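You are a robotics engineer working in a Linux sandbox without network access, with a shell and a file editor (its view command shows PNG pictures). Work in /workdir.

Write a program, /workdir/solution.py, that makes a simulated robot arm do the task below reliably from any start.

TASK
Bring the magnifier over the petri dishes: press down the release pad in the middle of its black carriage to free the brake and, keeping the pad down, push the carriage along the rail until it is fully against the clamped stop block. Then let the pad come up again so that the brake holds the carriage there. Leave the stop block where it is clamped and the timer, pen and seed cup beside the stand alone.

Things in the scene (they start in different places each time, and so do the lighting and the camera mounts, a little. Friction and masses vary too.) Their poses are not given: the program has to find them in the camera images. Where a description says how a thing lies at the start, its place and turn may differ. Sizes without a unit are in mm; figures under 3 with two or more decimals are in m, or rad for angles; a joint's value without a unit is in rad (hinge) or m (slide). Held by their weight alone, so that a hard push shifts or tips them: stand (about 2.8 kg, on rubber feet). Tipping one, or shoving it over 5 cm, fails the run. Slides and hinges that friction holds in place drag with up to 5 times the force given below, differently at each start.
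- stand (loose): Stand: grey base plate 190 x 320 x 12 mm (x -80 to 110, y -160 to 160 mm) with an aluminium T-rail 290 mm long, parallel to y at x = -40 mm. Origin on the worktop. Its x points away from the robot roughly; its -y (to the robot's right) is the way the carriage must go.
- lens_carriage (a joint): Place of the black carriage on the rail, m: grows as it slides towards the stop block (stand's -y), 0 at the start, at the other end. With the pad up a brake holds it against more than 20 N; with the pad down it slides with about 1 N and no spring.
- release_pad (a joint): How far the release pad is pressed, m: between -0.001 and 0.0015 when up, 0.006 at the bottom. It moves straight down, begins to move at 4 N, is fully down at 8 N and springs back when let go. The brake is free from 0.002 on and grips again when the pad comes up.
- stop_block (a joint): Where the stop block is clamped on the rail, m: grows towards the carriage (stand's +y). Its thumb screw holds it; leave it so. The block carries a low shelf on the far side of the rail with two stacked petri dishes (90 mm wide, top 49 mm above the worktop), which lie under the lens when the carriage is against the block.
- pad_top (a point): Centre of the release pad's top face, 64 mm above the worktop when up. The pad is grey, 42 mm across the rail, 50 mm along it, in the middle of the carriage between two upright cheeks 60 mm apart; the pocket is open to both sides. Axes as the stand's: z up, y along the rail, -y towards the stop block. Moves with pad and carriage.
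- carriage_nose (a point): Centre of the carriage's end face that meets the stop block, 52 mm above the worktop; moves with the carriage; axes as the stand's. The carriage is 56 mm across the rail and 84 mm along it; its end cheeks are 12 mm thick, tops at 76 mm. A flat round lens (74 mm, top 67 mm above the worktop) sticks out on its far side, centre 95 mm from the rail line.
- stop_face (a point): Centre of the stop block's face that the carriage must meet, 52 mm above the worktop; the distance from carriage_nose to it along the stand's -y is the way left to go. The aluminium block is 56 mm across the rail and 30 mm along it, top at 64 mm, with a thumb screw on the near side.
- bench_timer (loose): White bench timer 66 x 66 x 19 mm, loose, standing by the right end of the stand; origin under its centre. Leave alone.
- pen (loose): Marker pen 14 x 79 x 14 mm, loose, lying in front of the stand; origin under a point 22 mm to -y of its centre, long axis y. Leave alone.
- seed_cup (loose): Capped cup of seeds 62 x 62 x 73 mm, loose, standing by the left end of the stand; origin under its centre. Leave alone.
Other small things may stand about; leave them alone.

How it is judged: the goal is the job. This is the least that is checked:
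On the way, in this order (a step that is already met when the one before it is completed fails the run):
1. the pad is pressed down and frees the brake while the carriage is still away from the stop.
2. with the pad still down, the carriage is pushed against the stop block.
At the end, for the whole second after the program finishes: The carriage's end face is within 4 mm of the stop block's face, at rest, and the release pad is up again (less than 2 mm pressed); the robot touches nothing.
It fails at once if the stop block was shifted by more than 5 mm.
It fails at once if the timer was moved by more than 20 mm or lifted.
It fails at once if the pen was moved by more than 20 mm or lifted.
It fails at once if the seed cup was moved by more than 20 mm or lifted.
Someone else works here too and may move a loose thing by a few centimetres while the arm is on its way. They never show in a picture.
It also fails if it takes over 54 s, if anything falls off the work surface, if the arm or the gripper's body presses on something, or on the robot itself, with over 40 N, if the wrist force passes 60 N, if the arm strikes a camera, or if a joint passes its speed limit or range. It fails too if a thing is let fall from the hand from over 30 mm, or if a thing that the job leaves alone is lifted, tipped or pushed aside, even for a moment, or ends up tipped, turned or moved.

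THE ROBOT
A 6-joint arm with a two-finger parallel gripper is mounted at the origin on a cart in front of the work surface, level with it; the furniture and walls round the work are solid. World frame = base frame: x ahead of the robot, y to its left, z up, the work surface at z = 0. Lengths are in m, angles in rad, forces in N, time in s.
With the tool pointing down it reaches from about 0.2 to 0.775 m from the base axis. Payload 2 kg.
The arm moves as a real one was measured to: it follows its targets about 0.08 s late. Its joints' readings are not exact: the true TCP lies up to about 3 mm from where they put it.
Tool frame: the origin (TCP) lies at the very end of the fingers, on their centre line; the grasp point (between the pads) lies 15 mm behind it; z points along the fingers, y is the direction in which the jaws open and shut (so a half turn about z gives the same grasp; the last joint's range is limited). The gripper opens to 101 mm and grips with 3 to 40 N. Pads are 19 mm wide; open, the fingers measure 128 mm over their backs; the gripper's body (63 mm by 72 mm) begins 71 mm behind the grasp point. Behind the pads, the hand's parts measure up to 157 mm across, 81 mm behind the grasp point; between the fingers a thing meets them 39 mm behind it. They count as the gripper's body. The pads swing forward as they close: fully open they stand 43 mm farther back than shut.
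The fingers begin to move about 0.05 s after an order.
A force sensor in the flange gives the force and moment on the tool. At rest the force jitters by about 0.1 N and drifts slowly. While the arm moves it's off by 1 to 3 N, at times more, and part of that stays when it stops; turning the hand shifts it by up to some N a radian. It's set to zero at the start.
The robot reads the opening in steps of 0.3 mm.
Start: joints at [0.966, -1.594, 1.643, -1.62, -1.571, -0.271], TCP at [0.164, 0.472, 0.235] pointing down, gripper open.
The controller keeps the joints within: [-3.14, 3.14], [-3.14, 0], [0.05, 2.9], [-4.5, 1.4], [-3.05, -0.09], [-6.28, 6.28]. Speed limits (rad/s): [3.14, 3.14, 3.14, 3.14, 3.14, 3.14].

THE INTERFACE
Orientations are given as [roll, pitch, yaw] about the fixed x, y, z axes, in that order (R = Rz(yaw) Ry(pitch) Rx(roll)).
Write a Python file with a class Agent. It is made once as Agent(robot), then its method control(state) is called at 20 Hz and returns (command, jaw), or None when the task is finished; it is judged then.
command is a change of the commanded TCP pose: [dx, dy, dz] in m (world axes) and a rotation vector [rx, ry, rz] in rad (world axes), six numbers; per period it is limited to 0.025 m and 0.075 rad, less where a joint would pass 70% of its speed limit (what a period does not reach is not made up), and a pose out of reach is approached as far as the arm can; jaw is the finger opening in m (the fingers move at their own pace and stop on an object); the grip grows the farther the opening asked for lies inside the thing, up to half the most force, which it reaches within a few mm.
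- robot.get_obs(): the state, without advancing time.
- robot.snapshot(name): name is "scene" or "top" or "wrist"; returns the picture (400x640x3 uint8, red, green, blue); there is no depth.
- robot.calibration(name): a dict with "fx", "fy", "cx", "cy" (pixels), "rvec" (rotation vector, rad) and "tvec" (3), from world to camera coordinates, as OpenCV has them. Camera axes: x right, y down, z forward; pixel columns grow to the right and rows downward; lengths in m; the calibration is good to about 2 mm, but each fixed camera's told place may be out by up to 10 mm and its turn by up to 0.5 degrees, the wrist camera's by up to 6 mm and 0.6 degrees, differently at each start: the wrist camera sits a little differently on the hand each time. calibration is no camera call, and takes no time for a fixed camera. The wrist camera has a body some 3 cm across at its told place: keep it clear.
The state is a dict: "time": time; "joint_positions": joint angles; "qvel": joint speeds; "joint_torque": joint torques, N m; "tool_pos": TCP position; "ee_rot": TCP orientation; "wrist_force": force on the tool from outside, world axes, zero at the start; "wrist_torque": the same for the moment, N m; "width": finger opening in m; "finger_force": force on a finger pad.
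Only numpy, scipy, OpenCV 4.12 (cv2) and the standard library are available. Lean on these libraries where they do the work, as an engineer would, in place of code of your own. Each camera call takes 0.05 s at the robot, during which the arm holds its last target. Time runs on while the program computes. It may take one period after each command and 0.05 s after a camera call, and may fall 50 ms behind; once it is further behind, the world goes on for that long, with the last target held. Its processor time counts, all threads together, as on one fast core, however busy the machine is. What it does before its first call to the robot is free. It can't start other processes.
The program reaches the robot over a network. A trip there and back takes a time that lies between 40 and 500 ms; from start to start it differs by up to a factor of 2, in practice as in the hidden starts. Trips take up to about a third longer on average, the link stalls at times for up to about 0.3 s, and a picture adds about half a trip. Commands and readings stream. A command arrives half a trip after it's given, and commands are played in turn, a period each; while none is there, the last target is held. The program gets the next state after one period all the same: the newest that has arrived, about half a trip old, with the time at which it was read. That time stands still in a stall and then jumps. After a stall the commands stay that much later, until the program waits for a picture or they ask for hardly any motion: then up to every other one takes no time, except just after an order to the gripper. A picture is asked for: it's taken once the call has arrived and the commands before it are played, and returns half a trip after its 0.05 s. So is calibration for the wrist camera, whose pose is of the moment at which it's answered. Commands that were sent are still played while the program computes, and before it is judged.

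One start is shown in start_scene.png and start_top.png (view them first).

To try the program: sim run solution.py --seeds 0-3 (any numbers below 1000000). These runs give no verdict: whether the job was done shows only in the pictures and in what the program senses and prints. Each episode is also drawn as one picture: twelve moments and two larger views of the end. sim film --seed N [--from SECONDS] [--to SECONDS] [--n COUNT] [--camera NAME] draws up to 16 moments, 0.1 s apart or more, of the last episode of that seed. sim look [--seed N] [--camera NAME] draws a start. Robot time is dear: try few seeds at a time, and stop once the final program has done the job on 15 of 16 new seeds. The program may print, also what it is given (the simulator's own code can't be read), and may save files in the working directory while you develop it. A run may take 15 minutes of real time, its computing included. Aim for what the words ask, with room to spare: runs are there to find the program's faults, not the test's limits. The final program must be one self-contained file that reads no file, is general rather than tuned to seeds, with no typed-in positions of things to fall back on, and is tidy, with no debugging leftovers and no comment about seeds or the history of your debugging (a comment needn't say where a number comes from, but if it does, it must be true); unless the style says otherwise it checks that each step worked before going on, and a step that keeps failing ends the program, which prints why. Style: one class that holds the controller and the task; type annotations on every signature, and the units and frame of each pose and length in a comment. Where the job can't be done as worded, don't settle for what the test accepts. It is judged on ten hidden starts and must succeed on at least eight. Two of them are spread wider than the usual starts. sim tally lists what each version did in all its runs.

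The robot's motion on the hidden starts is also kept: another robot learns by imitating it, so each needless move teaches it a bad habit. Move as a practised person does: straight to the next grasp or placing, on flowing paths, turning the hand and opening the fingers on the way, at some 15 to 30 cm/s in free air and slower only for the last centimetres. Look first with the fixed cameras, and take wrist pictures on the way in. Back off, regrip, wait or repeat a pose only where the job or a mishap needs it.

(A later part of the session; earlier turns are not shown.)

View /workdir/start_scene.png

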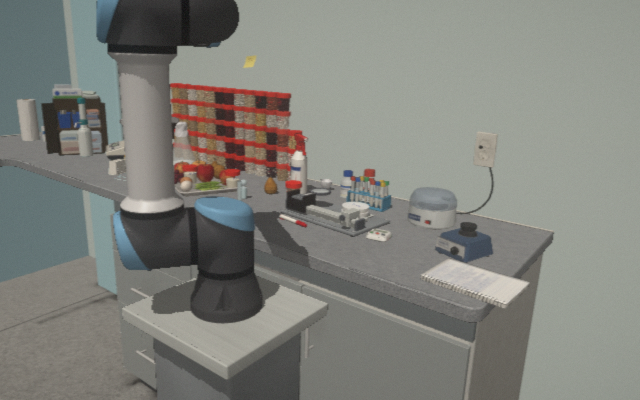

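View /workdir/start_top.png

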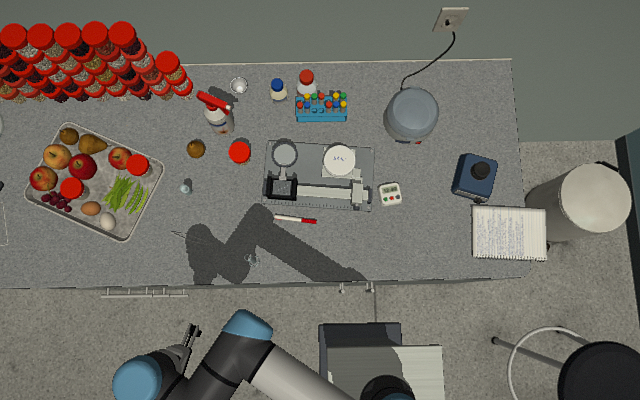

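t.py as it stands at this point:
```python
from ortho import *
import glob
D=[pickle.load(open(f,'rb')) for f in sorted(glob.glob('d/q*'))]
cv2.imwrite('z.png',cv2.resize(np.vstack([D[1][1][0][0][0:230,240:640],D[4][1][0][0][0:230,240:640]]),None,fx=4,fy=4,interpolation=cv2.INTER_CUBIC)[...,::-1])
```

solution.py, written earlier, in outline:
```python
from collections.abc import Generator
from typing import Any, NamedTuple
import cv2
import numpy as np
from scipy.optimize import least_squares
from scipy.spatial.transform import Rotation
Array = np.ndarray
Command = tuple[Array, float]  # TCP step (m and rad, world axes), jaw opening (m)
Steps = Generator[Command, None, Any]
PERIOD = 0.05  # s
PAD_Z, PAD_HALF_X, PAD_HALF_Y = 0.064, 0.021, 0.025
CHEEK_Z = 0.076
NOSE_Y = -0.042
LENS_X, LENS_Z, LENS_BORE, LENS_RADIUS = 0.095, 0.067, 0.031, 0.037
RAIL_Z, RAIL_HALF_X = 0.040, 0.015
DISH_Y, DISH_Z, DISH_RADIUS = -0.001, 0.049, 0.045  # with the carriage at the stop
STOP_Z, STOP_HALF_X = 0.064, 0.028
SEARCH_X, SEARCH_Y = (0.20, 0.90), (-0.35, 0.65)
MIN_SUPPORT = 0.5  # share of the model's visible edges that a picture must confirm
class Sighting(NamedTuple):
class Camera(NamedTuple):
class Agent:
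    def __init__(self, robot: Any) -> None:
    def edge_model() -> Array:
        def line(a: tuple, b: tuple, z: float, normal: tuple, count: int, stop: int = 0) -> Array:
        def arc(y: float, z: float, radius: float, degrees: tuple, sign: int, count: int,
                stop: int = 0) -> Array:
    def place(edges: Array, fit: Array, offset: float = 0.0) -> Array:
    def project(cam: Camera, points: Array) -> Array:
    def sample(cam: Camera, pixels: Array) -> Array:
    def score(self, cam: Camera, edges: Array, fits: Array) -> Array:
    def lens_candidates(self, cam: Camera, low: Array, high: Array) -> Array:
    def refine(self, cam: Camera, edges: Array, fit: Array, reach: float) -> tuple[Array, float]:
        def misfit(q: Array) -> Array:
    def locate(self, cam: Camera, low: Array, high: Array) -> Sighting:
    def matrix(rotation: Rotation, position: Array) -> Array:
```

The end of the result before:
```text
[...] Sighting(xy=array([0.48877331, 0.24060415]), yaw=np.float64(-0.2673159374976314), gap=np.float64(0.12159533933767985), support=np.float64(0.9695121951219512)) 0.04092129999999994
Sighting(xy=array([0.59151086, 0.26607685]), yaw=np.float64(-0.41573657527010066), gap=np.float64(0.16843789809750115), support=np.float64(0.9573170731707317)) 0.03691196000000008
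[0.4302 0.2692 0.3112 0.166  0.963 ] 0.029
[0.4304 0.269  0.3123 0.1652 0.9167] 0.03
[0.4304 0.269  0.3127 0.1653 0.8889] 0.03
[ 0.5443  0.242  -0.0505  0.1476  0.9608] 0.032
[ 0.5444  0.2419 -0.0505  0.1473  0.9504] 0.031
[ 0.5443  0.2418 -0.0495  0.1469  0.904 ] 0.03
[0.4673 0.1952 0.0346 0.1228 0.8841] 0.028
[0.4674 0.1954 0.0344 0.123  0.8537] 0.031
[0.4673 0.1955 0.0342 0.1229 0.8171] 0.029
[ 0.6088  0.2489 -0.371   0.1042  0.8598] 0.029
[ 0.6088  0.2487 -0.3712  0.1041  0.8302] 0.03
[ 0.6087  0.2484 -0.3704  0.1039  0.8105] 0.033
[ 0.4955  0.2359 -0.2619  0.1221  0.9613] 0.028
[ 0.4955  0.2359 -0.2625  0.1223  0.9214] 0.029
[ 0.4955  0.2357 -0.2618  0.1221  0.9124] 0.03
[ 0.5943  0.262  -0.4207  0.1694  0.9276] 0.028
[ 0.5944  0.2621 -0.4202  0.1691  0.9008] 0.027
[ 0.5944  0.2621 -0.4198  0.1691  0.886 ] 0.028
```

```bash
cd /workdir; cp solution.py probe3.py; cat >> probe3.py <<'E'
import pickle,os
Base=Agent
class Agent(Base):
    def __init__(s,r): super().__init__(r); s.g=s.run(); s.log=[]; s.tag=''
    def control(s,st):
        s.st=st
        if hasattr(s,'p'): s.log.append((s.tag,st,s.p.copy()))
        o=next(s.g,None)
        if o is None: pickle.dump((s.log,s.f),open('/workdir/d/r%d.pkl'%int(s.f.gap*1000),'wb'))
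        return o
    def go(s,p,T,dyaw=0):
        p0=s.p.copy();n=max(1,round(T*20));u0=0
        for k in range(1,n+1):
            u=k/n;u=u*u*(3-2*u);d=(np.array(p)-p0)*(u-u0);s.p=s.p+d
            yield np.r_[d,0,0,dyaw*(u-u0)],0.
            u0=u
    def cam(s,n):
        im=s.robot.snapshot(n);c=s.robot.calibration(n);return Camera(s.to_grey(im),c,s.matrix(Rotation.from_rotvec(c['rvec']),c['tvec']))
    def run(s):
        s.p=s.st['tool_pos'].copy()
        f=s.locate(s.cam('top'),np.array([.2,-.35]),np.array([.9,.65]));print(f)
        yield from s.go([*f.xy,.19],2.,f.yaw-s.st['ee_rot'][2])
        yield from s.go([*f.xy,.125],.5); yield from s.go(s.p,.1)
        s.f=g=s.locate(s.cam('wrist'),f.xy-.2,f.xy+.2);print(g)
        yield from s.go([*g.xy,.070],.8,g.yaw-f.yaw); s.tag='zero'; yield from s.go(s.p,.3)
        F0=s.st['wrist_force'].copy(); s.tag='press'
        while s.st['wrist_force'][2]-F0[2]<10 and s.p[2]>.05: yield from s.go(s.p-[0,0,.0004],.05)
        yield from s.go(s.p,.3); s.tag='up'
        yield from s.go(s.p+[0,0,.002],.2); yield from s.go(s.p,.3)
        d=np.array([np.sin(g.yaw),-np.cos(g.yaw),0]);p0=s.p.copy();s.tag='slide'
        yield from s.go(p0+d*(g.gap-.006),1.6); s.tag='creep'
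        while -(s.st['wrist_force']-F0)@d<11 and (s.p-p0)@d<g.gap+.025: yield from s.go(s.p+d*.0005,.05)
        s.tag='hold';yield from s.go(s.p,.3);s.tag='lift'
        yield from s.go(s.p+[0,0,.07],.8);yield from s.go(s.p,.1)
        print(s.locate(s.cam('wrist'),s.p[:2]-.2,s.p[:2]+.2))
E
sim run probe3.py --seeds 0-2; cat > t.py <<'E'
import pickle,glob,numpy as np
for f in sorted(glob.glob('d/r*')):
    L,g=[None,None]
    import solution,sys,types
    class U(pickle.Unpickler):
        def find_class(s,m,n): return solution.Sighting if n=='Sighting' else super().find_class(m,n)
    L,g=U(open(f,'rb')).load();print(f,g)
    d=np.array([np.sin(g.yaw),-np.cos(g.yaw),0]);e=np.array([np.cos(g.yaw),np.sin(g.yaw),0]);o=np.r_[g.xy,0]
    F0=[st for t,st,p in L if t=='zero'][-1]['wrist_force']
    for t,st,p in L:
        if t: F=st['wrist_force']-F0;r=st['tool_pos']-o;print('%-5s %.2f cmd %.1f %.1f rd %.1f %.2f F %.1f %.1f %.1f'%(t,st['time'],((p-o)@d-g.gap)*1e3,p[2]*1e3,(r@d-g.gap)*1e3,r[2]*1e3,-F@d,F@e,F[2]))
E
python3 t.py
```

```text
seed 0: ran (12.53 s)
  peaks (forces smoothed over 0.04 s; joint_speed as a share of its limit): {'wrist_N': 25.31, 'joint_speed': 0.21}
  printed:
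    Sighting(xy=array([0.61873471, 0.25039318]), yaw=np.float64(-0.37216786981388805), gap=np.float64(0.10507752115469951), support=np.float64(0.9146341463414634))
    Sighting(xy=array([0.60898686, 0.24889811]), yaw=np.float64(-0.37040753495639217), gap=np.float64(0.10427401230721671), support=np.float64(0.8353658536585366))
    Sighting(xy=array([0.57002836, 0.15061489]), yaw=np.float64(-0.36635165136091413), gap=np.float64(0.0010151860942300668), support=np.float64(0.8050314465408805))
seed 1: ran (12.87 s)
  peaks (forces smoothed over 0.04 s; joint_speed as a share of its limit): {'wrist_N': 25.19, 'joint_speed': 0.19}
  printed:
    Sighting(xy=array([0.53890086, 0.25189548]), yaw=np.float64(-0.04424754511365794), gap=np.float64(0.14608374592549592), support=np.float64(0.975609756097561))
    Sighting(xy=array([0.54444311, 0.24198602]), yaw=np.float64(-0.050975380262698856), gap=np.float64(0.14764062829352162), support=np.float64(0.9533333333333334))
    Sighting(xy=array([0.53628584, 0.09500006]), yaw=np.float64(-0.0482204703759183), gap=np.float64(0.001066515719539376), support=np.float64(0.8490566037735849))
seed 2: ran (12.49 s)
  peaks (forces smoothed over 0.04 s; joint_speed as a share of its limit): {'wrist_N': 30.53, 'joint_speed': 0.21}
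  printed:
    Sighting(xy=array([0.48070982, 0.20167307]), yaw=np.float64(0.045117153993695175), gap=np.float64(0.12259093968730174), support=np.float64(0.9573170731707317))
    Sighting(xy=array([0.46754182, 0.19558445]), yaw=np.float64(0.033807623553770136), gap=np.float64(0.12277774894989403), support=np.float64(0.8536585365853658))
    Sighting(xy=array([0.47192317, 0.07227178]), yaw=np.float64(0.03694201706142032), gap=np.float64(0.0009334060063762641), support=np.float64(0.8987341772151899))
seed 0 drawn, picture: /workdir/pics/film_15_0.png
seed 1 drawn, picture: /workdir/pics/film_15_1.png
seed 2 drawn, picture: /workdir/pics/film_15_2.png
3 run
d/r104.pkl Sighting(xy=array([0.60898686, 0.24889811]), yaw=np.float64(-0.37040753495639217), gap=np.float64(0.10427401230721671), support=np.float64(0.8353658536585366))
zero  3.85 cmd -104.3 70.0 rd -104.5 73.38 F -0.3 0.5 -0.2
zero  3.90 cmd -104.3 70.0 rd -104.3 71.32 F -0.4 0.6 -1.0
zero  3.95 cmd -104.3 70.0 rd -104.2 70.30 F 0.1 -0.0 -0.6
zero  4.00 cmd -104.3 70.0 rd -104.2 69.96 F 0.1 -0.3 -0.3
zero  4.05 cmd -104.3 70.0 rd -104.2 69.95 F 0.1 0.0 -0.2
zero  4.10 cmd -104.3 70.0 rd -104.3 69.97 F 0.0 0.0 0.0
press 4.15 cmd -104.3 69.6 rd -104.3 69.99 F 0.3 -0.3 0.1
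press 4.20 cmd -104.3 69.2 rd -104.3 70.00 F 0.3 -0.0 0.1
press 4.25 cmd -104.3 68.8 rd -104.3 69.96 F 0.3 0.2 0.3
press 4.30 cmd -104.3 68.4 rd -104.3 69.72 F 0.2 0.3 -0.0
press 4.35 cmd -104.3 68.0 rd -104.3 69.34 F -0.3 0.2 -0.5
press 4.40 cmd -104.3 67.6 rd -104.3 68.94 F -0.1 -0.3 -0.3
press 4.45 cmd -104.3 67.2 rd -104.3 68.54 F 0.1 0.2 -0.5
press 4.50 cmd -104.3 66.8 rd -104.3 68.14 F -0.0 0.5 -0.1
press 4.55 cmd -104.3 66.4 rd -104.3 67.73 F 0.2 0.4 0.0
press 4.60 cmd -104.3 66.0 rd -104.3 67.33 F 0.1 0.4 -0.0
press 4.65 cmd -104.3 65.6 rd -104.3 66.94 F -0.0 0.3 -0.2
press 4.70 cmd -104.3 65.2 rd -104.3 66.54 F -0.2 -0.2 2.2
press 4.75 cmd -104.3 64.8 rd -104.3 66.29 F -1.1 -0.8 3.6
press 4.80 cmd -104.3 64.4 rd -104.3 65.99 F -0.9 -1.0 3.5
press 4.85 cmd -104.3 64.0 rd -104.3 65.64 F -1.3 -0.8 3.8
press 4.90 cmd -104.3 63.6 rd -104.3 65.26 F -1.0 -1.0 4.0
press 4.95 cmd -104.3 63.2 rd -104.3 64.89 F -0.8 -1.2 4.1
press 5.00 cmd -104.3 62.8 rd -104.3 64.51 F -1.2 -1.4 4.5
press 5.05 cmd -104.3 62.4 rd -104.3 64.13 F -1.4 -1.4 4.9
press 5.10 cmd -104.3 62.0 rd -104.3 63.75 F -1.4 -1.6 5.0
press 5.15 cmd -104.3 61.6 rd -104.3 63.37 F -1.7 -1.9 5.2
press 5.20 cmd -104.3 61.2 rd -104.3 62.99 F -1.9 -1.8 5.6
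press 5.25 cmd -104.3 60.8 rd -104.4 62.61 F -2.3 -1.6 6.1
press 5.30 cmd -104.3 60.4 rd -104.4 62.23 F -1.4 -1.5 6.0
press 5.35 cmd -104.3 60.0 rd -104.4 61.85 F -1.2 -1.8 6.9
press 5.40 cmd -104.3 59.6 rd -104.4 61.47 F -1.4 -2.1 6.4
press 5.45 cmd -104.3 59.2 rd -104.4 61.09 F -1.8 -1.9 7.2
press 5.50 cmd -104.3 58.8 rd -104.4 60.71 F -2.0 -2.1 6.9
press 5.55 cmd -104.3 58.4 rd -104.4 60.33 F -1.8 -1.9 7.9
press 5.60 cmd -104.3 58.0 rd -104.4 59.95 F -2.3 -2.6 9.4
press 5.65 cmd -104.3 57.6 rd -104.4 59.79 F -3.1 -4.4 14.3
press 5.70 cmd -104.3 57.6 rd -104.5 59.68 F -4.0 -5.4 17.6
press 5.75 cmd -104.3 57.6 rd -104.5 59.56 F -4.8 -6.2 21.3
press 5.80 cmd -104.3 57.6 rd -104.6 59.48 F -5.3 -7.4 23.6
press 5.85 cmd -104.3 57.6 rd -104.6 59.49 F -5.5 -7.4 23.6
press 5.90 cmd -104.3 57.6 rd -104.6 59.50 F -5.4 -7.4 23.5
press 5.95 cmd -104.3 57.6 rd -104.6 59.50 F -5.4 -7.3 23.2
up    6.00 cmd -104.3 57.9 rd -104.6 59.50 F -5.3 -7.1 23.4
up    6.05 cmd -104.3 58.6 rd -104.6 59.50 F -5.6 -7.4 23.4
up    6.10 cmd -104.3 59.3 rd -104.6 59.54 F -5.0 -7.2 22.5
up    6.15 cmd -104.3 59.6 rd -104.5 59.65 F -4.5 -5.9 18.4
up    6.20 cmd -104.3 59.6 rd -104.5 59.85 F -3.3 -4.1 12.3
up    6.25 cmd -104.3 59.6 rd -104.4 60.02 F -2.2 -2.5 7.3
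up    6.30 cmd -104.3 59.6 rd -104.4 60.17 F -2.1 -2.4 7.3
up    6.35 cmd -104.3 59.6 rd -104.4 60.24 F -1.6 -2.2 7.4
up    6.40 cmd -104.3 59.6 rd -104.4 60.25 F -1.7 -1.9 7.2
up    6.45 cmd -104.3 59.6 rd -104.4 60.24 F -1.6 -2.0 7.2
slide 6.50 cmd -104.0 59.6 rd -104.4 60.23 F -1.3 -1.9 7.3
slide 6.55 cmd -103.2 59.6 rd -104.4 60.23 F -1.6 -1.8 7.3
slide 6.60 cmd -101.8 59.6 rd -104.3 60.23 F -1.4 -1.8 7.3
slide 6.65 cmd -100.1 59.6 rd -104.1 60.25 F 0.1 -1.5 7.0
slide 6.70 cmd -97.8 59.6 rd -103.8 60.32 F 2.2 -1.1 7.3
slide 6.75 cmd -95.2 59.6 rd -102.7 60.36 F 1.8 -1.5 7.4
slide 6.80 cmd -92.2 59.6 rd -101.0 60.30 F 1.6 -2.2 7.0
slide 6.85 cmd -88.9 59.6 rd -99.0 60.32 F 2.1 -1.2 7.3
slide 6.90 cmd -85.3 59.6 rd -96.5 60.32 F 1.5 -2.1 8.5
slide 6.95 cmd -81.5 59.6 rd -93.7 60.33 F 1.6 -2.1 7.5
slide 7.00 cmd -77.4 59.6 rd -90.5 60.32 F 2.0 -2.0 6.9
slide 7.05 cmd -73.2 59.6 rd -87.0 60.31 F 1.4 -1.7 7.5
slide 7.10 cmd -68.8 59.6 rd -83.2 60.31 F 2.4 -2.1 7.5
slide 7.15 cmd -64.3 59.6 rd -79.3 60.31 F 2.1 -1.8 7.8
slide 7.20 cmd -59.7 59.6 rd -75.1 60.30 F 2.3 -2.2 6.9
slide 7.25 cmd -55.1 59.6 rd -70.8 60.29 F 1.7 -2.1 6.0
slide 7.30 cmd -50.5 59.6 rd -66.3 60.29 F 1.3 -1.8 6.6
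slide 7.35 cmd -46.0 59.6 rd -61.8 60.28 F 2.0 -1.5 7.6
slide 7.40 cmd -41.5 59.6 rd -57.2 60.27 F 1.8 -2.1 7.7
slide 7.45 cmd -37.1 59.6 rd -52.6 60.26 F 2.0 -2.1 6.7
slide 7.50 cmd -32.9 59.6 rd -48.0 60.26 F 2.0 -2.2 7.4
slide 7.55 cmd -28.8 59.6 rd -43.5 60.25 F 2.2 -2.0 6.9
slide 7.60 cmd -24.9 59.6 rd -39.1 60.24 F 1.9 -2.0 6.5
slide 7.65 cmd -21.4 59.6 rd -34.8 60.24 F 1.1 -2.3 6.9
slide 7.70 cmd -18.1 59.6 rd -30.7 60.23 F 1.8 -2.4 6.4
slide 7.75 cmd -15.1 59.6 rd -26.7 60.21 F 1.5 -2.6 7.0
slide 7.80 cmd -12.4 59.6 rd -23.1 60.21 F 1.9 -2.2 7.0
slide 7.85 cmd -10.2 59.6 rd -19.7 60.21 F 1.6 -1.8 7.2
slide 7.90 cmd -8.4 59.6 rd -16.6 60.20 F 1.9 -2.5 7.2
slide 7.95 cmd -7.1 59.6 rd -13.8 60.19 F 1.3 -2.7 7.1
slide 8.00 cmd -6.3 59.6 rd -11.5 60.19 F 1.0 -2.7 7.1
slide 8.05 cmd -6.0 59.6 rd -9.5 60.18 F 1.8 -2.3 6.6
creep 8.10 cmd -5.5 59.6 rd -8.1 60.23 F 1.7 -2.0 7.2
creep 8.15 cmd -5.0 59.6 rd -7.1 60.20 F 1.0 -2.3 7.0
creep 8.20 cmd -4.5 59.6 rd -6.5 60.20 F 1.3 -2.1 7.0
creep 8.25 cmd -4.0 59.6 rd -6.0 60.20 F 0.9 -2.0 7.4
creep 8.30 cmd -3.5 59.6 rd -5.6 60.19 F 1.3 -1.9 7.1
creep 8.35 cmd -3.0 59.6 rd -5.1 60.20 F 0.7 -2.2 7.7
creep 8.40 cmd -2.5 59.6 rd -4.6 60.19 F 1.0 -2.2 7.3
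creep 8.45 cmd -2.0 59.6 rd -4.1 60.18 F 1.4 -2.3 7.5
creep 8.50 cmd -1.5 59.6 rd -3.6 60.18 F 1.6 -1.8 7.1
creep 8.55 cmd -1.0 59.6 rd -3.1 60.19 F 1.4 -2.1 6.9
creep 8.60 cmd -0.5 59.6 rd -2.6 60.18 F 1.2 -1.8 6.8
creep 8.65 cmd 0.0 59.6 rd -2.1 60.18 F 0.8 -1.8 6.7
creep 8.70 cmd 0.5 59.6 rd -1.6 60.19 F 1.2 -2.0 7.0
creep 8.75 cmd 1.0 59.6 rd -1.1 60.18 F 1.6 -1.9 6.8
creep 8.80 cmd 1.5 59.6 rd -0.6 60.18 F 1.5 -1.8 6.9
creep 8.85 cmd 2.0 59.6 rd -0.1 60.18 F 2.8 -2.0 6.7
creep 8.90 cmd 2.5 59.6 rd 0.2 60.24 F 4.6 -2.0 6.7
creep 8.95 cmd 3.0 59.6 rd 0.4 60.30 F 6.1 -2.2 6.9
creep 9.00 cmd 3.5 59.6 rd 0.7 60.35 F 6.6 -1.4 7.1
creep 9.05 cmd 4.0 59.6 rd 1.2 60.39 F 6.4 -1.2 6.6
creep 9.10 cmd 4.5 59.6 rd 1.7 60.42 F 6.9 -1.0 6.6
creep 9.15 cmd 5.0 59.6 rd 2.2 60.44 F 7.0 -0.4 6.8
creep 9.20 cmd 5.5 59.6 rd 2.7 60.45 F 6.8 -0.1 6.8
creep 9.25 cmd 6.0 59.6 rd 3.2 60.46 F 7.0 -0.3 7.1
creep 9.30 cmd 6.5 59.6 rd 3.7 60.47 F 6.9 0.1 6.9
creep 9.35 cmd 7.0 59.6 rd 4.2 60.47 F 7.3 0.5 6.7
creep 9.40 cmd 7.5 59.6 rd 4.7 60.48 F 7.1 0.2 6.8
creep 9.45 cmd 8.0 59.6 rd 5.2 60.47 F 7.1 0.1 6.7
creep 9.45 cmd 8.5 59.6 rd 5.2 60.47 F 7.1 0.1 6.7
creep 9.55 cmd 9.0 59.6 rd 6.2 60.47 F 7.0 0.4 6.5
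creep 9.60 cmd 9.5 59.6 rd 6.6 60.48 F 8.4 0.5 6.7
creep 9.65 cmd 10.0 59.6 rd 6.7 60.51 F 9.7 0.7 6.0
creep 9.70 cmd 10.5 59.6 rd 7.0 60.54 F 11.9 1.0 5.3
hold  9.75 cmd 10.5 59.6 rd 7.2 60.56 F 13.8 1.4 4.5
hold  9.80 cmd 10.5 59.6 rd 7.4 60.59 F 15.9 1.7 3.9
hold  9.85 cmd 10.5 59.6 rd 7.9 60.56 F 14.5 1.7 5.0
hold  9.90 cmd 10.5 59.6 rd 8.3 60.55 F 14.4 1.1 4.8
hold  9.95 cmd 10.5 59.6 rd 8.4 60.56 F 14.6 1.5 5.0
hold  10.00 cmd 10.5 59.6 rd 8.4 60.56 F 14.5 1.6 4.9
lift  10.05 cmd 10.5 60.4 rd 8.4 60.56 F 14.4 1.4 4.8
lift  10.10 cmd 10.5 62.6 rd 8.4 60.56 F 14.3 1.4 5.0
lift  10.15 cmd 10.5 66.1 rd 8.4 60.57 F 14.6 1.6 4.6
lift  10.20 cmd 10.5 70.5 rd 8.4 60.80 F 14.2 2.5 0.6
lift  10.25 cmd 10.5 75.8 rd 8.7 61.76 F 10.7 0.6 5.4
lift  10.30 cmd 10.5 81.7 rd 9.4 64.08 F 4.1 0.9 3.9
lift  10.35 cmd 10.5 88.1 rd 10.2 67.24 F -1.0 0.4 -1.7
lift  10.40 cmd 10.5 94.6 rd 10.5 71.55 F 0.4 -0.0 -1.0
lift  10.45 cmd 10.5 101.1 rd 10.5 76.86 F 0.6 -0.2 -1.6
lift  10.50 cmd 10.5 107.5 rd 10.5 82.80 F -0.4 0.5 -0.2
lift  10.55 cmd 10.5 113.4 rd 10.5 89.12 F 0.0 0.7 -0.3
lift  10.60 cmd 10.5 118.7 rd 10.5 95.62 F -0.3 1.0 -0.5
lift  10.65 cmd 10.5 123.1 rd 10.5 102.09 F -0.4 1.0 -0.0
lift  10.70 cmd 10.5 126.6 rd 10.5 108.32 F -0.1 1.3 0.5
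lift  10.75 cmd 10.5 128.8 rd 10.5 114.11 F -0.9 0.2 0.1
lift  10.80 cmd 10.5 129.6 rd 10.5 119.24 F -1.0 0.1 -0.3
lift  10.85 cmd 10.5 129.6 rd 10.4 123.54 F -0.5 0.1 -0.7
lift  10.90 cmd 10.5 129.6 rd 10.4 126.76 F -0.0 0.9 -0.4
d/r122.pkl Sighting(xy=array([0.46754182, 0.19558445]), yaw=np.float64(0.033807623553770136), gap=np.float64(0.12277774894989403), support=np.float64(0.8536585365853658))
zero  3.89 cmd -122.8 70.0 rd -123.2 74.31 F 0.6 -0.2 -0.3
zero  3.94 cmd -122.8 70.0 rd -123.0 71.94 F 0.8 0.3 -0.4
zero  3.99 cmd -122.8 70.0 rd -122.8 70.63 F 0.5 0.1 -0.6
zero  4.05 cmd -122.8 70.0 rd -122.8 70.04 F -0.2 0.3 -0.3
zero  4.09 cmd -122.8 70.0 rd -122.8 69.97 F 0.0 0.3 0.0
zero  4.14 cmd -122.8 70.0 rd -122.8 69.97 F 0.0 0.0 0.0
press 4.19 cmd -122.8 69.6 rd -122.8 69.99 F 0.2 0.1 0.1
press 4.24 cmd -122.8 69.2 rd -122.8 70.00 F 0.0 0.0 -0.1
press 4.29 cmd -122.8 68.8 rd -122.8 69.99 F 0.2 0.2 -0.1
press 4.34 cmd -122.8 68.4 rd -122.8 69.81 F 0.2 0.5 0.1
press 4.39 cmd -122.8 68.0 rd -122.8 69.47 F 0.0 0.2 0.2
press 4.44 cmd -122.8 67.6 rd -122.8 69.07 F 0.5 0.4 0.1
press 4.49 cmd -122.8 67.2 rd -122.8 68.67 F 0.9 0.3 0.3
press 4.54 cmd -122.8 66.8 rd -122.8 68.27 F 0.2 -0.0 0.4
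press 4.59 cmd -122.8 66.4 rd -122.8 67.87 F 0.6 -0.0 0.4
press 4.65 cmd -122.8 66.0 rd -122.8 67.40 F 0.1 0.2 0.2
press 4.70 cmd -122.8 65.6 rd -122.8 67.00 F 0.1 -0.1 0.5
press 4.74 cmd -122.8 65.2 rd -122.8 66.67 F 0.3 0.2 0.1
press 4.79 cmd -122.8 64.8 rd -122.8 66.27 F 0.5 0.3 -0.0
press 4.84 cmd -122.8 64.4 rd -122.8 65.87 F 0.8 0.3 -0.0
press 4.89 cmd -122.8 64.0 rd -122.8 65.54 F -0.2 -0.7 3.2
press 4.94 cmd -122.8 63.6 rd -122.8 65.21 F -0.1 -1.3 3.9
press 5.00 cmd -122.8 63.2 rd -122.8 64.79 F 0.3 -1.6 3.5
press 5.04 cmd -122.8 62.8 rd -122.8 64.47 F 0.2 -2.0 3.8
press 5.10 cmd -122.8 62.4 rd -122.8 64.03 F -0.2 -1.5 4.1
press 5.15 cmd -122.8 62.0 rd -122.8 63.63 F -0.3 -2.1 4.6
press 5.19 cmd -122.8 61.6 rd -122.8 63.31 F -0.1 -1.8 4.8
press 5.24 cmd -122.8 61.2 rd -122.8 62.93 F -0.0 -2.4 5.1
press 5.29 cmd -122.8 60.8 rd -122.8 62.54 F 0.2 -2.5 5.4
press 5.34 cmd -122.8 60.4 rd -122.8 62.15 F -0.1 -2.7 5.8
press 5.39 cmd -122.8 60.0 rd -122.8 61.77 F 0.1 -3.0 6.0
press 5.44 cmd -122.8 59.6 rd -122.8 61.38 F 0.3 -3.1 6.6
press 5.50 cmd -122.8 59.2 rd -122.8 60.93 F -0.2 -3.3 6.6
press 5.54 cmd -122.8 58.8 rd -122.8 60.61 F -0.0 -3.6 6.9
press 5.59 cmd -122.8 58.4 rd -122.8 60.22 F 0.2 -3.4 7.0
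press 5.64 cmd -122.8 58.0 rd -122.8 59.83 F 0.2 -3.1 7.5
press 5.69 cmd -122.8 57.6 rd -122.8 59.44 F 0.0 -3.1 7.7
press 5.74 cmd -122.8 57.2 rd -122.8 59.07 F -0.4 -4.0 12.4
press 5.80 cmd -122.8 57.2 rd -122.8 58.90 F -1.0 -7.0 19.1
press 5.84 cmd -122.8 57.2 rd -122.8 58.78 F -1.2 -8.8 23.5
press 5.89 cmd -122.8 57.2 rd -122.8 58.64 F -1.6 -10.8 28.4
press 5.94 cmd -122.8 57.2 rd -122.8 58.62 F -1.3 -11.6 29.2
press 5.99 cmd -122.8 57.2 rd -122.8 58.63 F -1.5 -11.6 29.1
press 6.04 cmd -122.8 57.2 rd -122.8 58.63 F -1.4 -11.2 28.6
up    6.09 cmd -122.8 57.5 rd -122.8 58.64 F -1.3 -11.6 28.6
up    6.14 cmd -122.8 58.2 rd -122.8 58.64 F -1.5 -11.6 28.6
up    6.19 cmd -122.8 58.9 rd -122.8 58.65 F -1.4 -11.5 28.5
up    6.24 cmd -122.8 59.2 rd -122.8 58.73 F -1.4 -10.2 24.5
up    6.29 cmd -122.8 59.2 rd -122.8 58.95 F -1.1 -7.4 16.5
up    6.34 cmd -122.8 59.2 rd -122.8 59.20 F -0.6 -4.0 7.6
up    6.40 cmd -122.8 59.2 rd -122.8 59.46 F -0.7 -3.8 7.4
up    6.45 cmd -122.8 59.2 rd -122.8 59.57 F -0.5 -3.5 7.5
up    6.49 cmd -122.8 59.2 rd -122.8 59.59 F -0.4 -3.4 7.4
up    6.55 cmd -122.8 59.2 rd -122.8 59.60 F -0.4 -3.1 7.1
slide 6.59 cmd -122.4 59.2 rd -122.8 59.59 F -0.2 -3.2 7.3
slide 6.64 cmd -121.5 59.2 rd -122.8 59.59 F -0.3 -3.2 7.3
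slide 6.70 cmd -119.9 59.2 rd -122.8 59.59 F -0.2 -3.0 7.1
slide 6.74 cmd -117.8 59.2 rd -122.7 59.59 F 1.1 -2.9 7.1
slide 6.80 cmd -115.1 59.2 rd -122.0 59.60 F 1.9 -2.3 6.8
slide 6.84 cmd -112.0 59.2 rd -121.0 59.60 F 2.1 -2.5 7.3
slide 6.90 cmd -108.5 59.2 rd -119.0 59.60 F 2.2 -3.0 7.1
slide 6.94 cmd -104.5 59.2 rd -117.0 59.61 F 2.7 -2.6 7.2
slide 6.99 cmd -100.3 59.2 rd -114.2 59.61 F 1.8 -2.7 7.3
slide 7.04 cmd -95.7 59.2 rd -111.0 59.62 F 2.8 -2.6 6.8
slide 7.09 cmd -90.9 59.2 rd -107.3 59.57 F 2.2 -2.7 6.9
slide 7.14 cmd -85.8 59.2 rd -103.3 59.60 F 2.7 -1.3 7.4
slide 7.20 cmd -80.6 59.2 rd -98.2 59.61 F 2.2 -2.9 6.8
slide 7.25 cmd -75.3 59.2 rd -93.5 59.62 F 2.1 -3.1 7.2
slide 7.29 cmd -69.9 59.2 rd -89.4 59.62 F 1.7 -2.7 7.3
slide 7.34 cmd -64.4 59.2 rd -84.3 59.63 F 2.8 -3.3 6.4
slide 7.40 cmd -58.9 59.2 rd -78.2 59.64 F 2.4 -2.3 6.8
slide 7.45 cmd -53.5 59.2 rd -72.8 59.65 F 1.9 -1.9 6.5
slide 7.50 cmd -48.2 59.2 rd -67.3 59.65 F 2.2 -1.5 6.6
slide 7.55 cmd -42.9 59.2 rd -61.9 59.66 F 2.0 -1.5 7.2
slide 7.59 cmd -37.9 59.2 rd -57.3 59.67 F 1.9 -0.8 7.6
slide 7.64 cmd -33.1 59.2 rd -51.9 59.68 F 1.9 -1.0 6.9
slide 7.69 cmd -28.5 59.2 rd -46.6 59.71 F 1.8 -1.3 6.4
slide 7.74 cmd -24.2 59.2 rd -41.5 59.73 F 1.9 -0.5 6.5
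slide 7.80 cmd -20.3 59.2 rd -35.7 59.73 F 2.0 -0.8 6.9
slide 7.84 cmd -16.8 59.2 rd -31.8 59.75 F 0.8 -1.2 6.1
slide 7.90 cmd -13.7 59.2 rd -26.6 59.75 F 1.1 -1.2 6.6
slide 7.94 cmd -11.0 59.2 rd -23.1 59.76 F 1.5 -0.4 6.9
slide 7.99 cmd -8.9 59.2 rd -19.3 59.77 F 2.1 -0.3 7.0
slide 8.04 cmd -7.3 59.2 rd -15.9 59.77 F 2.5 0.3 6.8
slide 8.10 cmd -6.3 59.2 rd -12.5 59.79 F 1.2 0.8 7.8
slide 8.14 cmd -6.0 59.2 rd -10.5 59.78 F 1.6 0.2 7.0
creep 8.19 cmd -5.5 59.2 rd -8.5 59.79 F 1.3 1.0 6.5
creep 8.24 cmd -5.0 59.2 rd -7.2 59.79 F 1.6 0.2 6.4
creep 8.29 cmd -4.5 59.2 rd -6.4 59.80 F 1.9 0.4 6.6
creep 8.34 cmd -4.0 59.2 rd -5.8 59.80 F 1.8 0.5 6.6
creep 8.39 cmd -3.5 59.2 rd -5.4 59.80 F 1.7 0.9 6.5
creep 8.45 cmd -3.0 59.2 rd -4.8 59.80 F 1.5 1.3 6.5
creep 8.49 cmd -2.5 59.2 rd -4.4 59.80 F 1.3 1.3 6.5
creep 8.54 cmd -2.0 59.2 rd -3.9 59.81 F 1.7 1.0 6.5
creep 8.59 cmd -1.5 59.2 rd -3.4 59.80 F 1.4 1.0 6.0
creep 8.65 cmd -1.0 59.2 rd -2.8 59.80 F 1.3 1.0 6.6
creep 8.69 cmd -0.5 59.2 rd -2.4 59.81 F 1.4 0.6 6.5
creep 8.75 cmd 0.0 59.2 rd -1.8 59.81 F 1.5 1.0 6.1
creep 8.79 cmd 0.5 59.2 rd -1.4 59.81 F 1.3 1.1 6.8
creep 8.84 cmd 1.0 59.2 rd -0.9 59.81 F 1.5 1.0 7.1
creep 8.89 cmd 1.5 59.2 rd -0.6 59.80 F 4.6 1.1 6.8
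creep 8.95 cmd 2.0 59.2 rd -0.3 59.78 F 6.6 1.3 6.3
creep 9.00 cmd 2.5 59.2 rd 0.0 59.77 F 7.2 0.9 6.6
creep 9.05 cmd 3.0 59.2 rd 0.5 59.74 F 7.0 0.7 6.7
creep 9.09 cmd 3.5 59.2 rd 0.9 59.72 F 7.1 0.3 6.8
creep 9.15 cmd 4.0 59.2 rd 1.5 59.71 F 6.8 0.4 6.5
creep 9.19 cmd 4.5 59.2 rd 1.9 59.69 F 7.1 0.2 6.6
creep 9.25 cmd 5.0 59.2 rd 2.5 59.68 F 7.2 0.1 6.4
creep 9.29 cmd 5.5 59.2 rd 2.9 59.67 F 7.0 0.0 6.5
creep 9.34 cmd 6.0 59.2 rd 3.4 59.67 F 7.4 -0.0 6.9
creep 9.39 cmd 6.5 59.2 rd 3.9 59.67 F 7.2 -0.1 6.9
creep 9.44 cmd 7.0 59.2 rd 4.4 59.66 F 7.1 -0.1 7.0
creep 9.49 cmd 7.5 59.2 rd 4.9 59.67 F 7.1 -0.5 6.8
creep 9.55 cmd 8.0 59.2 rd 5.4 59.66 F 8.4 -0.6 6.9
creep 9.59 cmd 8.5 59.2 rd 5.6 59.65 F 10.4 -0.7 7.3
creep 9.64 cmd 9.0 59.2 rd 5.9 59.64 F 12.6 -0.2 8.1
hold  9.69 cmd 9.0 59.2 rd 6.1 59.64 F 15.2 -0.3 8.1
hold  9.75 cmd 9.0 59.2 rd 6.3 59.64 F 16.7 -0.2 8.6
hold  9.80 cmd 9.0 59.2 rd 6.9 59.65 F 14.4 0.0 7.7
hold  9.84 cmd 9.0 59.2 rd 7.2 59.66 F 14.6 -0.1 7.6
hold  9.89 cmd 9.0 59.2 rd 7.2 59.65 F 15.4 -0.1 7.5
hold  9.94 cmd 9.0 59.2 rd 7.2 59.65 F 15.0 -0.1 7.7
lift  9.99 cmd 9.0 60.0 rd 7.2 59.65 F 15.4 -0.0 7.5
lift  10.05 cmd 9.0 62.2 rd 7.2 59.65 F 15.1 -0.0 7.6
lift  10.10 cmd 9.0 65.7 rd 7.2 59.69 F 15.2 0.5 5.9
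lift  10.14 cmd 9.0 70.1 rd 7.2 59.98 F 13.8 2.4 0.6
lift  10.20 cmd 9.0 75.4 rd 7.6 61.56 F 6.9 0.4 4.9
lift  10.25 cmd 9.0 81.3 rd 8.3 64.41 F 2.9 -0.0 2.5
lift  10.30 cmd 9.0 87.7 rd 8.8 68.13 F -0.1 0.3 -1.9
lift  10.35 cmd 9.0 94.2 rd 8.9 72.87 F 0.2 -0.5 -1.6
lift  10.39 cmd 9.0 100.7 rd 9.0 77.44 F 0.6 -0.8 -0.8
lift  10.45 cmd 9.0 107.1 rd 9.0 84.49 F 0.5 -0.5 -1.2
lift  10.49 cmd 9.0 113.0 rd 9.0 89.81 F -0.0 -0.9 -1.2
lift  10.54 cmd 9.0 118.3 rd 9.0 96.31 F 0.6 -0.1 -1.3
lift  10.59 cmd 9.0 122.7 rd 9.0 102.75 F 0.3 -0.2 -0.8
lift  10.64 cmd 9.0 126.2 rd 9.0 108.91 F 0.5 0.3 -1.4
lift  10.70 cmd 9.0 128.4 rd 9.0 115.49 F 1.4 0.5 -0.6
lift  10.75 cmd 9.0 129.2 rd 9.0 120.35 F 0.4 0.1 -0.7
lift  10.80 cmd 9.0 129.2 rd 9.0 124.30 F 0.1 -0.5 0.3
lift  10.85 cmd 9.0 129.2 rd 9.0 127.12 F -0.2 -0.6 -0.2
d/r147.pkl Sighting(xy=array([0.54444311, 0.24198602]), yaw=np.float64(-0.050975380262698856), gap=np.float64(0.14764062829352162), support=np.float64(0.9533333333333334))
zero  3.85 cmd -147.6 70.0 rd -148.2 73.39 F 0.1 0.6 -0.5
zero  3.90 cmd -147.6 70.0 rd -147.9 71.38 F -0.2 -0.1 0.1
zero  3.95 cmd -147.6 70.0 rd -147.7 70.28 F -0.3 0.3 -0.3
zero  4.00 cmd -147.6 70.0 rd -147.6 69.96 F 0.0 0.3 0.2
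zero  4.05 cmd -147.6 70.0 rd -147.6 69.94 F 0.0 0.0 0.3
zero  4.10 cmd -147.6 70.0 rd -147.6 69.97 F 0.0 0.0 0.0
press 4.15 cmd -147.6 69.6 rd -147.6 69.98 F -0.0 0.3 0.2
press 4.20 cmd -147.6 69.2 rd -147.6 69.99 F -0.1 0.2 0.2
press 4.25 cmd -147.6 68.8 rd -147.6 69.95 F -0.2 0.1 0.2
press 4.30 cmd -147.6 68.4 rd -147.7 69.72 F 0.1 -0.0 0.4
press 4.35 cmd -147.6 68.0 rd -147.6 69.34 F 0.3 -0.3 0.4
press 4.40 cmd -147.6 67.6 rd -147.6 68.94 F -0.0 -0.1 0.2
press 4.45 cmd -147.6 67.2 rd -147.6 68.53 F -0.4 -0.2 0.0
press 4.50 cmd -147.6 66.8 rd -147.6 68.13 F -0.2 0.3 0.5
press 4.55 cmd -147.6 66.4 rd -147.6 67.73 F -0.1 0.4 0.0
press 4.60 cmd -147.6 66.0 rd -147.6 67.33 F -0.3 0.4 0.1
press 4.65 cmd -147.6 65.6 rd -147.6 66.93 F -0.7 0.3 0.4
press 4.70 cmd -147.6 65.2 rd -147.6 66.53 F -0.5 -0.0 0.0
press 4.75 cmd -147.6 64.8 rd -147.6 66.15 F 0.1 -0.1 3.0
press 4.80 cmd -147.6 64.4 rd -147.7 65.89 F -0.1 -0.8 4.0
press 4.85 cmd -147.6 64.0 rd -147.7 65.55 F -0.5 -0.7 4.4
press 4.90 cmd -147.6 63.6 rd -147.7 65.19 F -0.6 -1.3 4.8
press 4.95 cmd -147.6 63.2 rd -147.7 64.82 F -1.1 -1.2 4.6
press 5.00 cmd -147.6 62.8 rd -147.7 64.43 F -1.2 -1.6 5.0
press 5.05 cmd -147.6 62.4 rd -147.7 64.05 F -0.7 -1.6 5.3
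press 5.10 cmd -147.6 62.0 rd -147.7 63.67 F -0.4 -1.4 5.2
press 5.15 cmd -147.6 61.6 rd -147.7 63.28 F -0.6 -1.5 6.2
press 5.20 cmd -147.6 61.2 rd -147.7 62.90 F -0.4 -1.6 6.1
press 5.25 cmd -147.6 60.8 rd -147.7 62.51 F -0.4 -1.9 6.0
press 5.30 cmd -147.6 60.4 rd -147.7 62.14 F -0.7 -1.9 6.6
press 5.35 cmd -147.6 60.0 rd -147.7 61.75 F -0.8 -2.0 6.7
press 5.40 cmd -147.6 59.6 rd -147.7 61.37 F -1.0 -2.1 7.2
press 5.45 cmd -147.6 59.2 rd -147.7 60.99 F -1.2 -2.3 7.3
press 5.50 cmd -147.6 58.8 rd -147.7 60.61 F -1.3 -2.3 7.5
press 5.55 cmd -147.6 58.4 rd -147.7 60.22 F -0.9 -2.2 7.8
press 5.60 cmd -147.6 58.0 rd -147.7 59.84 F -0.7 -2.9 7.9
press 5.65 cmd -147.6 57.6 rd -147.7 59.51 F -1.3 -4.1 12.6
press 5.70 cmd -147.6 57.6 rd -147.7 59.38 F -1.9 -5.8 17.0
press 5.75 cmd -147.6 57.6 rd -147.8 59.26 F -2.0 -7.3 21.2
press 5.80 cmd -147.6 57.6 rd -147.8 59.17 F -2.7 -8.5 24.3
press 5.85 cmd -147.6 57.6 rd -147.8 59.17 F -2.8 -8.8 24.2
press 5.90 cmd -147.6 57.6 rd -147.8 59.18 F -2.8 -8.7 24.0
press 5.95 cmd -147.6 57.6 rd -147.8 59.18 F -2.8 -8.9 23.7
up    6.00 cmd -147.6 57.9 rd -147.8 59.18 F -3.1 -9.1 23.9
up    6.05 cmd -147.6 58.6 rd -147.8 59.18 F -2.6 -8.8 23.7
up    6.10 cmd -147.6 59.3 rd -147.8 59.22 F -2.7 -8.6 23.0
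up    6.15 cmd -147.6 59.6 rd -147.8 59.34 F -2.4 -7.4 18.4
up    6.20 cmd -147.6 59.6 rd -147.7 59.55 F -1.5 -5.2 11.4
up    6.25 cmd -147.6 59.6 rd -147.7 59.77 F -0.9 -3.4 8.0
up    6.30 cmd -147.6 59.6 rd -147.7 60.02 F -1.1 -3.3 7.5
up    6.35 cmd -147.6 59.6 rd -147.7 60.11 F -1.2 -3.4 7.2
up    6.40 cmd -147.6 59.6 rd -147.7 60.12 F -1.0 -3.2 7.5
up    6.45 cmd -147.6 59.6 rd -147.7 60.12 F -1.0 -3.1 7.4
slide 6.50 cmd -147.2 59.6 rd -147.7 60.11 F -0.9 -3.1 7.5
slide 6.55 cmd -146.0 59.6 rd -147.7 60.11 F -0.8 -3.0 7.4
slide 6.60 cmd -144.1 59.6 rd -147.7 60.11 F -0.3 -2.9 7.3
slide 6.65 cmd -141.6 59.6 rd -147.4 60.13 F 1.8 -2.8 7.5
slide 6.70 cmd -138.3 59.6 rd -146.6 60.16 F 1.0 -3.1 7.7
slide 6.75 cmd -134.6 59.6 rd -145.0 60.15 F 1.7 -2.1 7.4
slide 6.80 cmd -130.3 59.6 rd -142.6 60.10 F 2.3 -2.3 6.3
slide 6.85 cmd -125.5 59.6 rd -139.7 60.11 F 2.5 -2.6 6.7
slide 6.90 cmd -120.3 59.6 rd -136.1 60.12 F 1.9 -2.4 6.6
slide 6.95 cmd -114.8 59.6 rd -132.0 60.11 F 2.3 -3.4 7.6
slide 7.00 cmd -108.9 59.6 rd -127.4 60.11 F 1.8 -2.5 7.2
slide 7.05 cmd -102.8 59.6 rd -122.4 60.10 F 1.8 -1.9 6.5
slide 7.10 cmd -96.5 59.6 rd -117.0 60.10 F 2.2 -3.3 7.5
slide 7.15 cmd -90.0 59.6 rd -111.2 60.09 F 3.1 -2.9 7.2
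slide 7.20 cmd -83.5 59.6 rd -105.2 60.09 F 1.9 -3.4 6.8
slide 7.25 cmd -76.8 59.6 rd -99.0 60.08 F 1.7 -3.3 6.8
slide 7.30 cmd -70.2 59.6 rd -92.5 60.07 F 1.0 -3.0 6.4
slide 7.35 cmd -63.6 59.6 rd -86.0 60.07 F 1.0 -3.8 7.3
slide 7.40 cmd -57.1 59.6 rd -79.4 60.06 F 1.4 -2.9 7.1
slide 7.45 cmd -50.8 59.6 rd -72.8 60.05 F 2.0 -2.7 8.0
slide 7.50 cmd -44.7 59.6 rd -66.2 60.05 F 1.4 -3.0 8.0
slide 7.55 cmd -38.9 59.6 rd -59.6 60.04 F 0.9 -3.3 7.1
slide 7.60 cmd -33.3 59.6 rd -53.3 60.04 F 1.7 -3.0 6.7
slide 7.65 cmd -28.1 59.6 rd -47.1 60.03 F 0.6 -3.2 7.3
slide 7.70 cmd -23.4 59.6 rd -41.2 60.02 F 0.9 -3.0 7.5
slide 7.75 cmd -19.1 59.6 rd -35.5 60.02 F 0.2 -3.1 8.2
slide 7.80 cmd -15.3 59.6 rd -30.2 60.01 F 1.0 -3.6 8.1
slide 7.85 cmd -12.1 59.6 rd -25.3 60.00 F 1.8 -3.6 7.1
slide 7.90 cmd -9.5 59.6 rd -20.8 60.01 F 1.1 -3.2 7.3
slide 7.95 cmd -7.6 59.6 rd -16.9 60.05 F 0.9 -1.9 7.8
slide 8.00 cmd -6.4 59.6 rd -13.5 60.03 F 1.2 -2.8 7.6
slide 8.05 cmd -6.0 59.6 rd -10.7 60.02 F 1.4 -3.4 6.9
creep 8.10 cmd -5.5 59.6 rd -8.5 60.02 F 0.8 -3.0 7.6
creep 8.15 cmd -5.0 59.6 rd -7.1 60.01 F 0.8 -2.4 7.5
creep 8.20 cmd -4.5 59.6 rd -6.3 60.02 F 1.6 -2.4 7.1
creep 8.25 cmd -4.0 59.6 rd -5.8 60.02 F 1.4 -2.9 7.1
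creep 8.30 cmd -3.5 59.6 rd -5.3 60.02 F 1.2 -2.9 7.5
creep 8.35 cmd -3.0 59.6 rd -4.8 60.03 F 1.0 -2.8 7.2
creep 8.40 cmd -2.5 59.6 rd -4.3 60.02 F 1.2 -2.4 7.3
creep 8.45 cmd -2.0 59.6 rd -3.8 60.02 F 1.4 -2.5 6.8
creep 8.50 cmd -1.5 59.6 rd -3.3 60.02 F 1.3 -2.4 7.3
creep 8.55 cmd -1.0 59.6 rd -2.8 60.01 F 1.5 -2.8 7.4
creep 8.60 cmd -0.5 59.6 rd -2.3 60.02 F 1.7 -3.0 7.0
creep 8.65 cmd 0.0 59.6 rd -1.8 60.02 F 1.3 -2.9 7.1
creep 8.70 cmd 0.5 59.6 rd -1.3 60.02 F 1.2 -2.9 7.1
creep 8.75 cmd 1.0 59.6 rd -1.0 60.01 F 3.7 -2.4 7.3
creep 8.80 cmd 1.5 59.6 rd -0.7 60.03 F 5.4 -2.6 7.0
creep 8.85 cmd 2.0 59.6 rd -0.5 60.03 F 7.1 -2.3 7.3
creep 8.90 cmd 2.5 59.6 rd -0.1 60.06 F 6.6 -1.7 7.4
creep 8.95 cmd 3.0 59.6 rd 0.4 60.11 F 6.8 -1.3 6.9
creep 9.00 cmd 3.5 59.6 rd 0.9 60.13 F 6.8 -0.8 7.0
creep 9.05 cmd 4.0 59.6 rd 1.4 60.15 F 6.8 -0.2 6.8
creep 9.10 cmd 4.5 59.6 rd 1.9 60.17 F 6.5 -0.3 6.9
creep 9.15 cmd 5.0 59.6 rd 2.4 60.18 F 6.5 0.2 7.4
creep 9.20 cmd 5.5 59.6 rd 2.9 60.19 F 6.8 0.2 7.3
creep 9.25 cmd 6.0 59.6 rd 3.4 60.19 F 7.0 0.4 7.2
creep 9.30 cmd 6.5 59.6 rd 3.9 60.20 F 7.3 0.2 7.1
creep 9.35 cmd 7.0 59.6 rd 4.4 60.20 F 6.9 -0.1 7.1
creep 9.40 cmd 7.5 59.6 rd 4.9 60.20 F 7.0 -0.1 6.6
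creep 9.45 cmd 8.0 59.6 rd 5.4 60.20 F 6.7 0.1 7.0
creep 9.50 cmd 8.5 59.6 rd 5.9 60.20 F 6.8 0.4 6.9
creep 9.55 cmd 9.0 59.6 rd 6.4 60.20 F 7.2 0.4 7.1
creep 9.60 cmd 9.5 59.6 rd 6.9 60.20 F 7.2 0.4 7.3
creep 9.65 cmd 10.0 59.6 rd 7.4 60.20 F 6.7 0.5 7.2
creep 9.70 cmd 10.5 59.6 rd 7.9 60.20 F 7.0 0.5 7.4
creep 9.75 cmd 11.0 59.6 rd 8.4 60.20 F 7.0 0.2 7.7
creep 9.80 cmd 11.5 59.6 rd 8.9 60.20 F 6.6 -0.3 7.6
creep 9.85 cmd 12.0 59.6 rd 9.4 60.20 F 6.7 -0.2 7.3
creep 9.90 cmd 12.5 59.6 rd 9.9 60.20 F 6.7 -0.2 6.9
creep 9.95 cmd 13.0 59.6 rd 10.4 60.20 F 6.6 -0.2 6.7
creep 10.00 cmd 13.5 59.6 rd 10.8 60.20 F 8.8 0.2 6.6
creep 10.05 cmd 14.0 59.6 rd 11.0 60.20 F 11.1 0.4 7.2
hold  10.10 cmd 14.0 59.6 rd 11.3 60.20 F 12.9 0.5 6.7
hold  10.15 cmd 14.0 59.6 rd 11.5 60.21 F 15.3 0.8 7.2
hold  10.20 cmd 14.0 59.6 rd 11.6 60.21 F 15.4 1.3 7.2
hold  10.25 cmd 14.0 59.6 rd 12.0 60.22 F 13.8 1.1 6.6
hold  10.30 cmd 14.0 59.6 rd 12.0 60.21 F 14.3 1.0 6.7
hold  10.35 cmd 14.0 59.6 rd 12.0 60.21 F 14.2 0.9 6.7
lift  10.40 cmd 14.0 60.4 rd 12.0 60.22 F 14.5 1.1 6.7
lift  10.45 cmd 14.0 62.6 rd 12.0 60.21 F 14.5 1.2 6.7
lift  10.50 cmd 14.0 66.1 rd 12.0 60.29 F 14.3 1.9 4.8
lift  10.55 cmd 14.0 70.5 rd 12.1 60.79 F 11.6 3.0 0.7
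lift  10.60 cmd 14.0 75.8 rd 12.6 62.49 F 5.1 1.8 4.4
lift  10.65 cmd 14.0 81.7 rd 13.4 65.43 F 0.4 0.1 -1.1
lift  10.70 cmd 14.0 88.1 rd 13.9 69.22 F -0.4 0.2 -0.8
lift  10.75 cmd 14.0 94.6 rd 13.9 74.12 F -0.0 0.3 -1.4
lift  10.80 cmd 14.0 101.1 rd 14.0 79.78 F 0.4 -0.2 -1.0
lift  10.85 cmd 14.0 107.5 rd 14.0 85.93 F 0.7 -0.4 -0.1
lift  10.90 cmd 14.0 113.4 rd 14.0 92.37 F 0.1 0.3 0.0
lift  10.95 cmd 14.0 118.7 rd 14.0 98.87 F 0.5 0.5 0.5
lift  11.00 cmd 14.0 123.1 rd 14.0 105.24 F -1.1 0.5 -0.3
lift  11.05 cmd 14.0 126.6 rd 14.0 111.28 F -0.2 -0.2 0.5
lift  11.10 cmd 14.0 128.8 rd 14.0 116.76 F -0.3 -0.0 -0.2
lift  11.15 cmd 14.0 129.6 rd 14.0 121.50 F -0.5 0.8 -0.4
lift  11.20 cmd 14.0 129.6 rd 14.0 125.27 F -0.3 0.1 0.4
lift  11.25 cmd 14.0 129.6 rd 14.0 127.89 F -0.2 0.6 0.1
```

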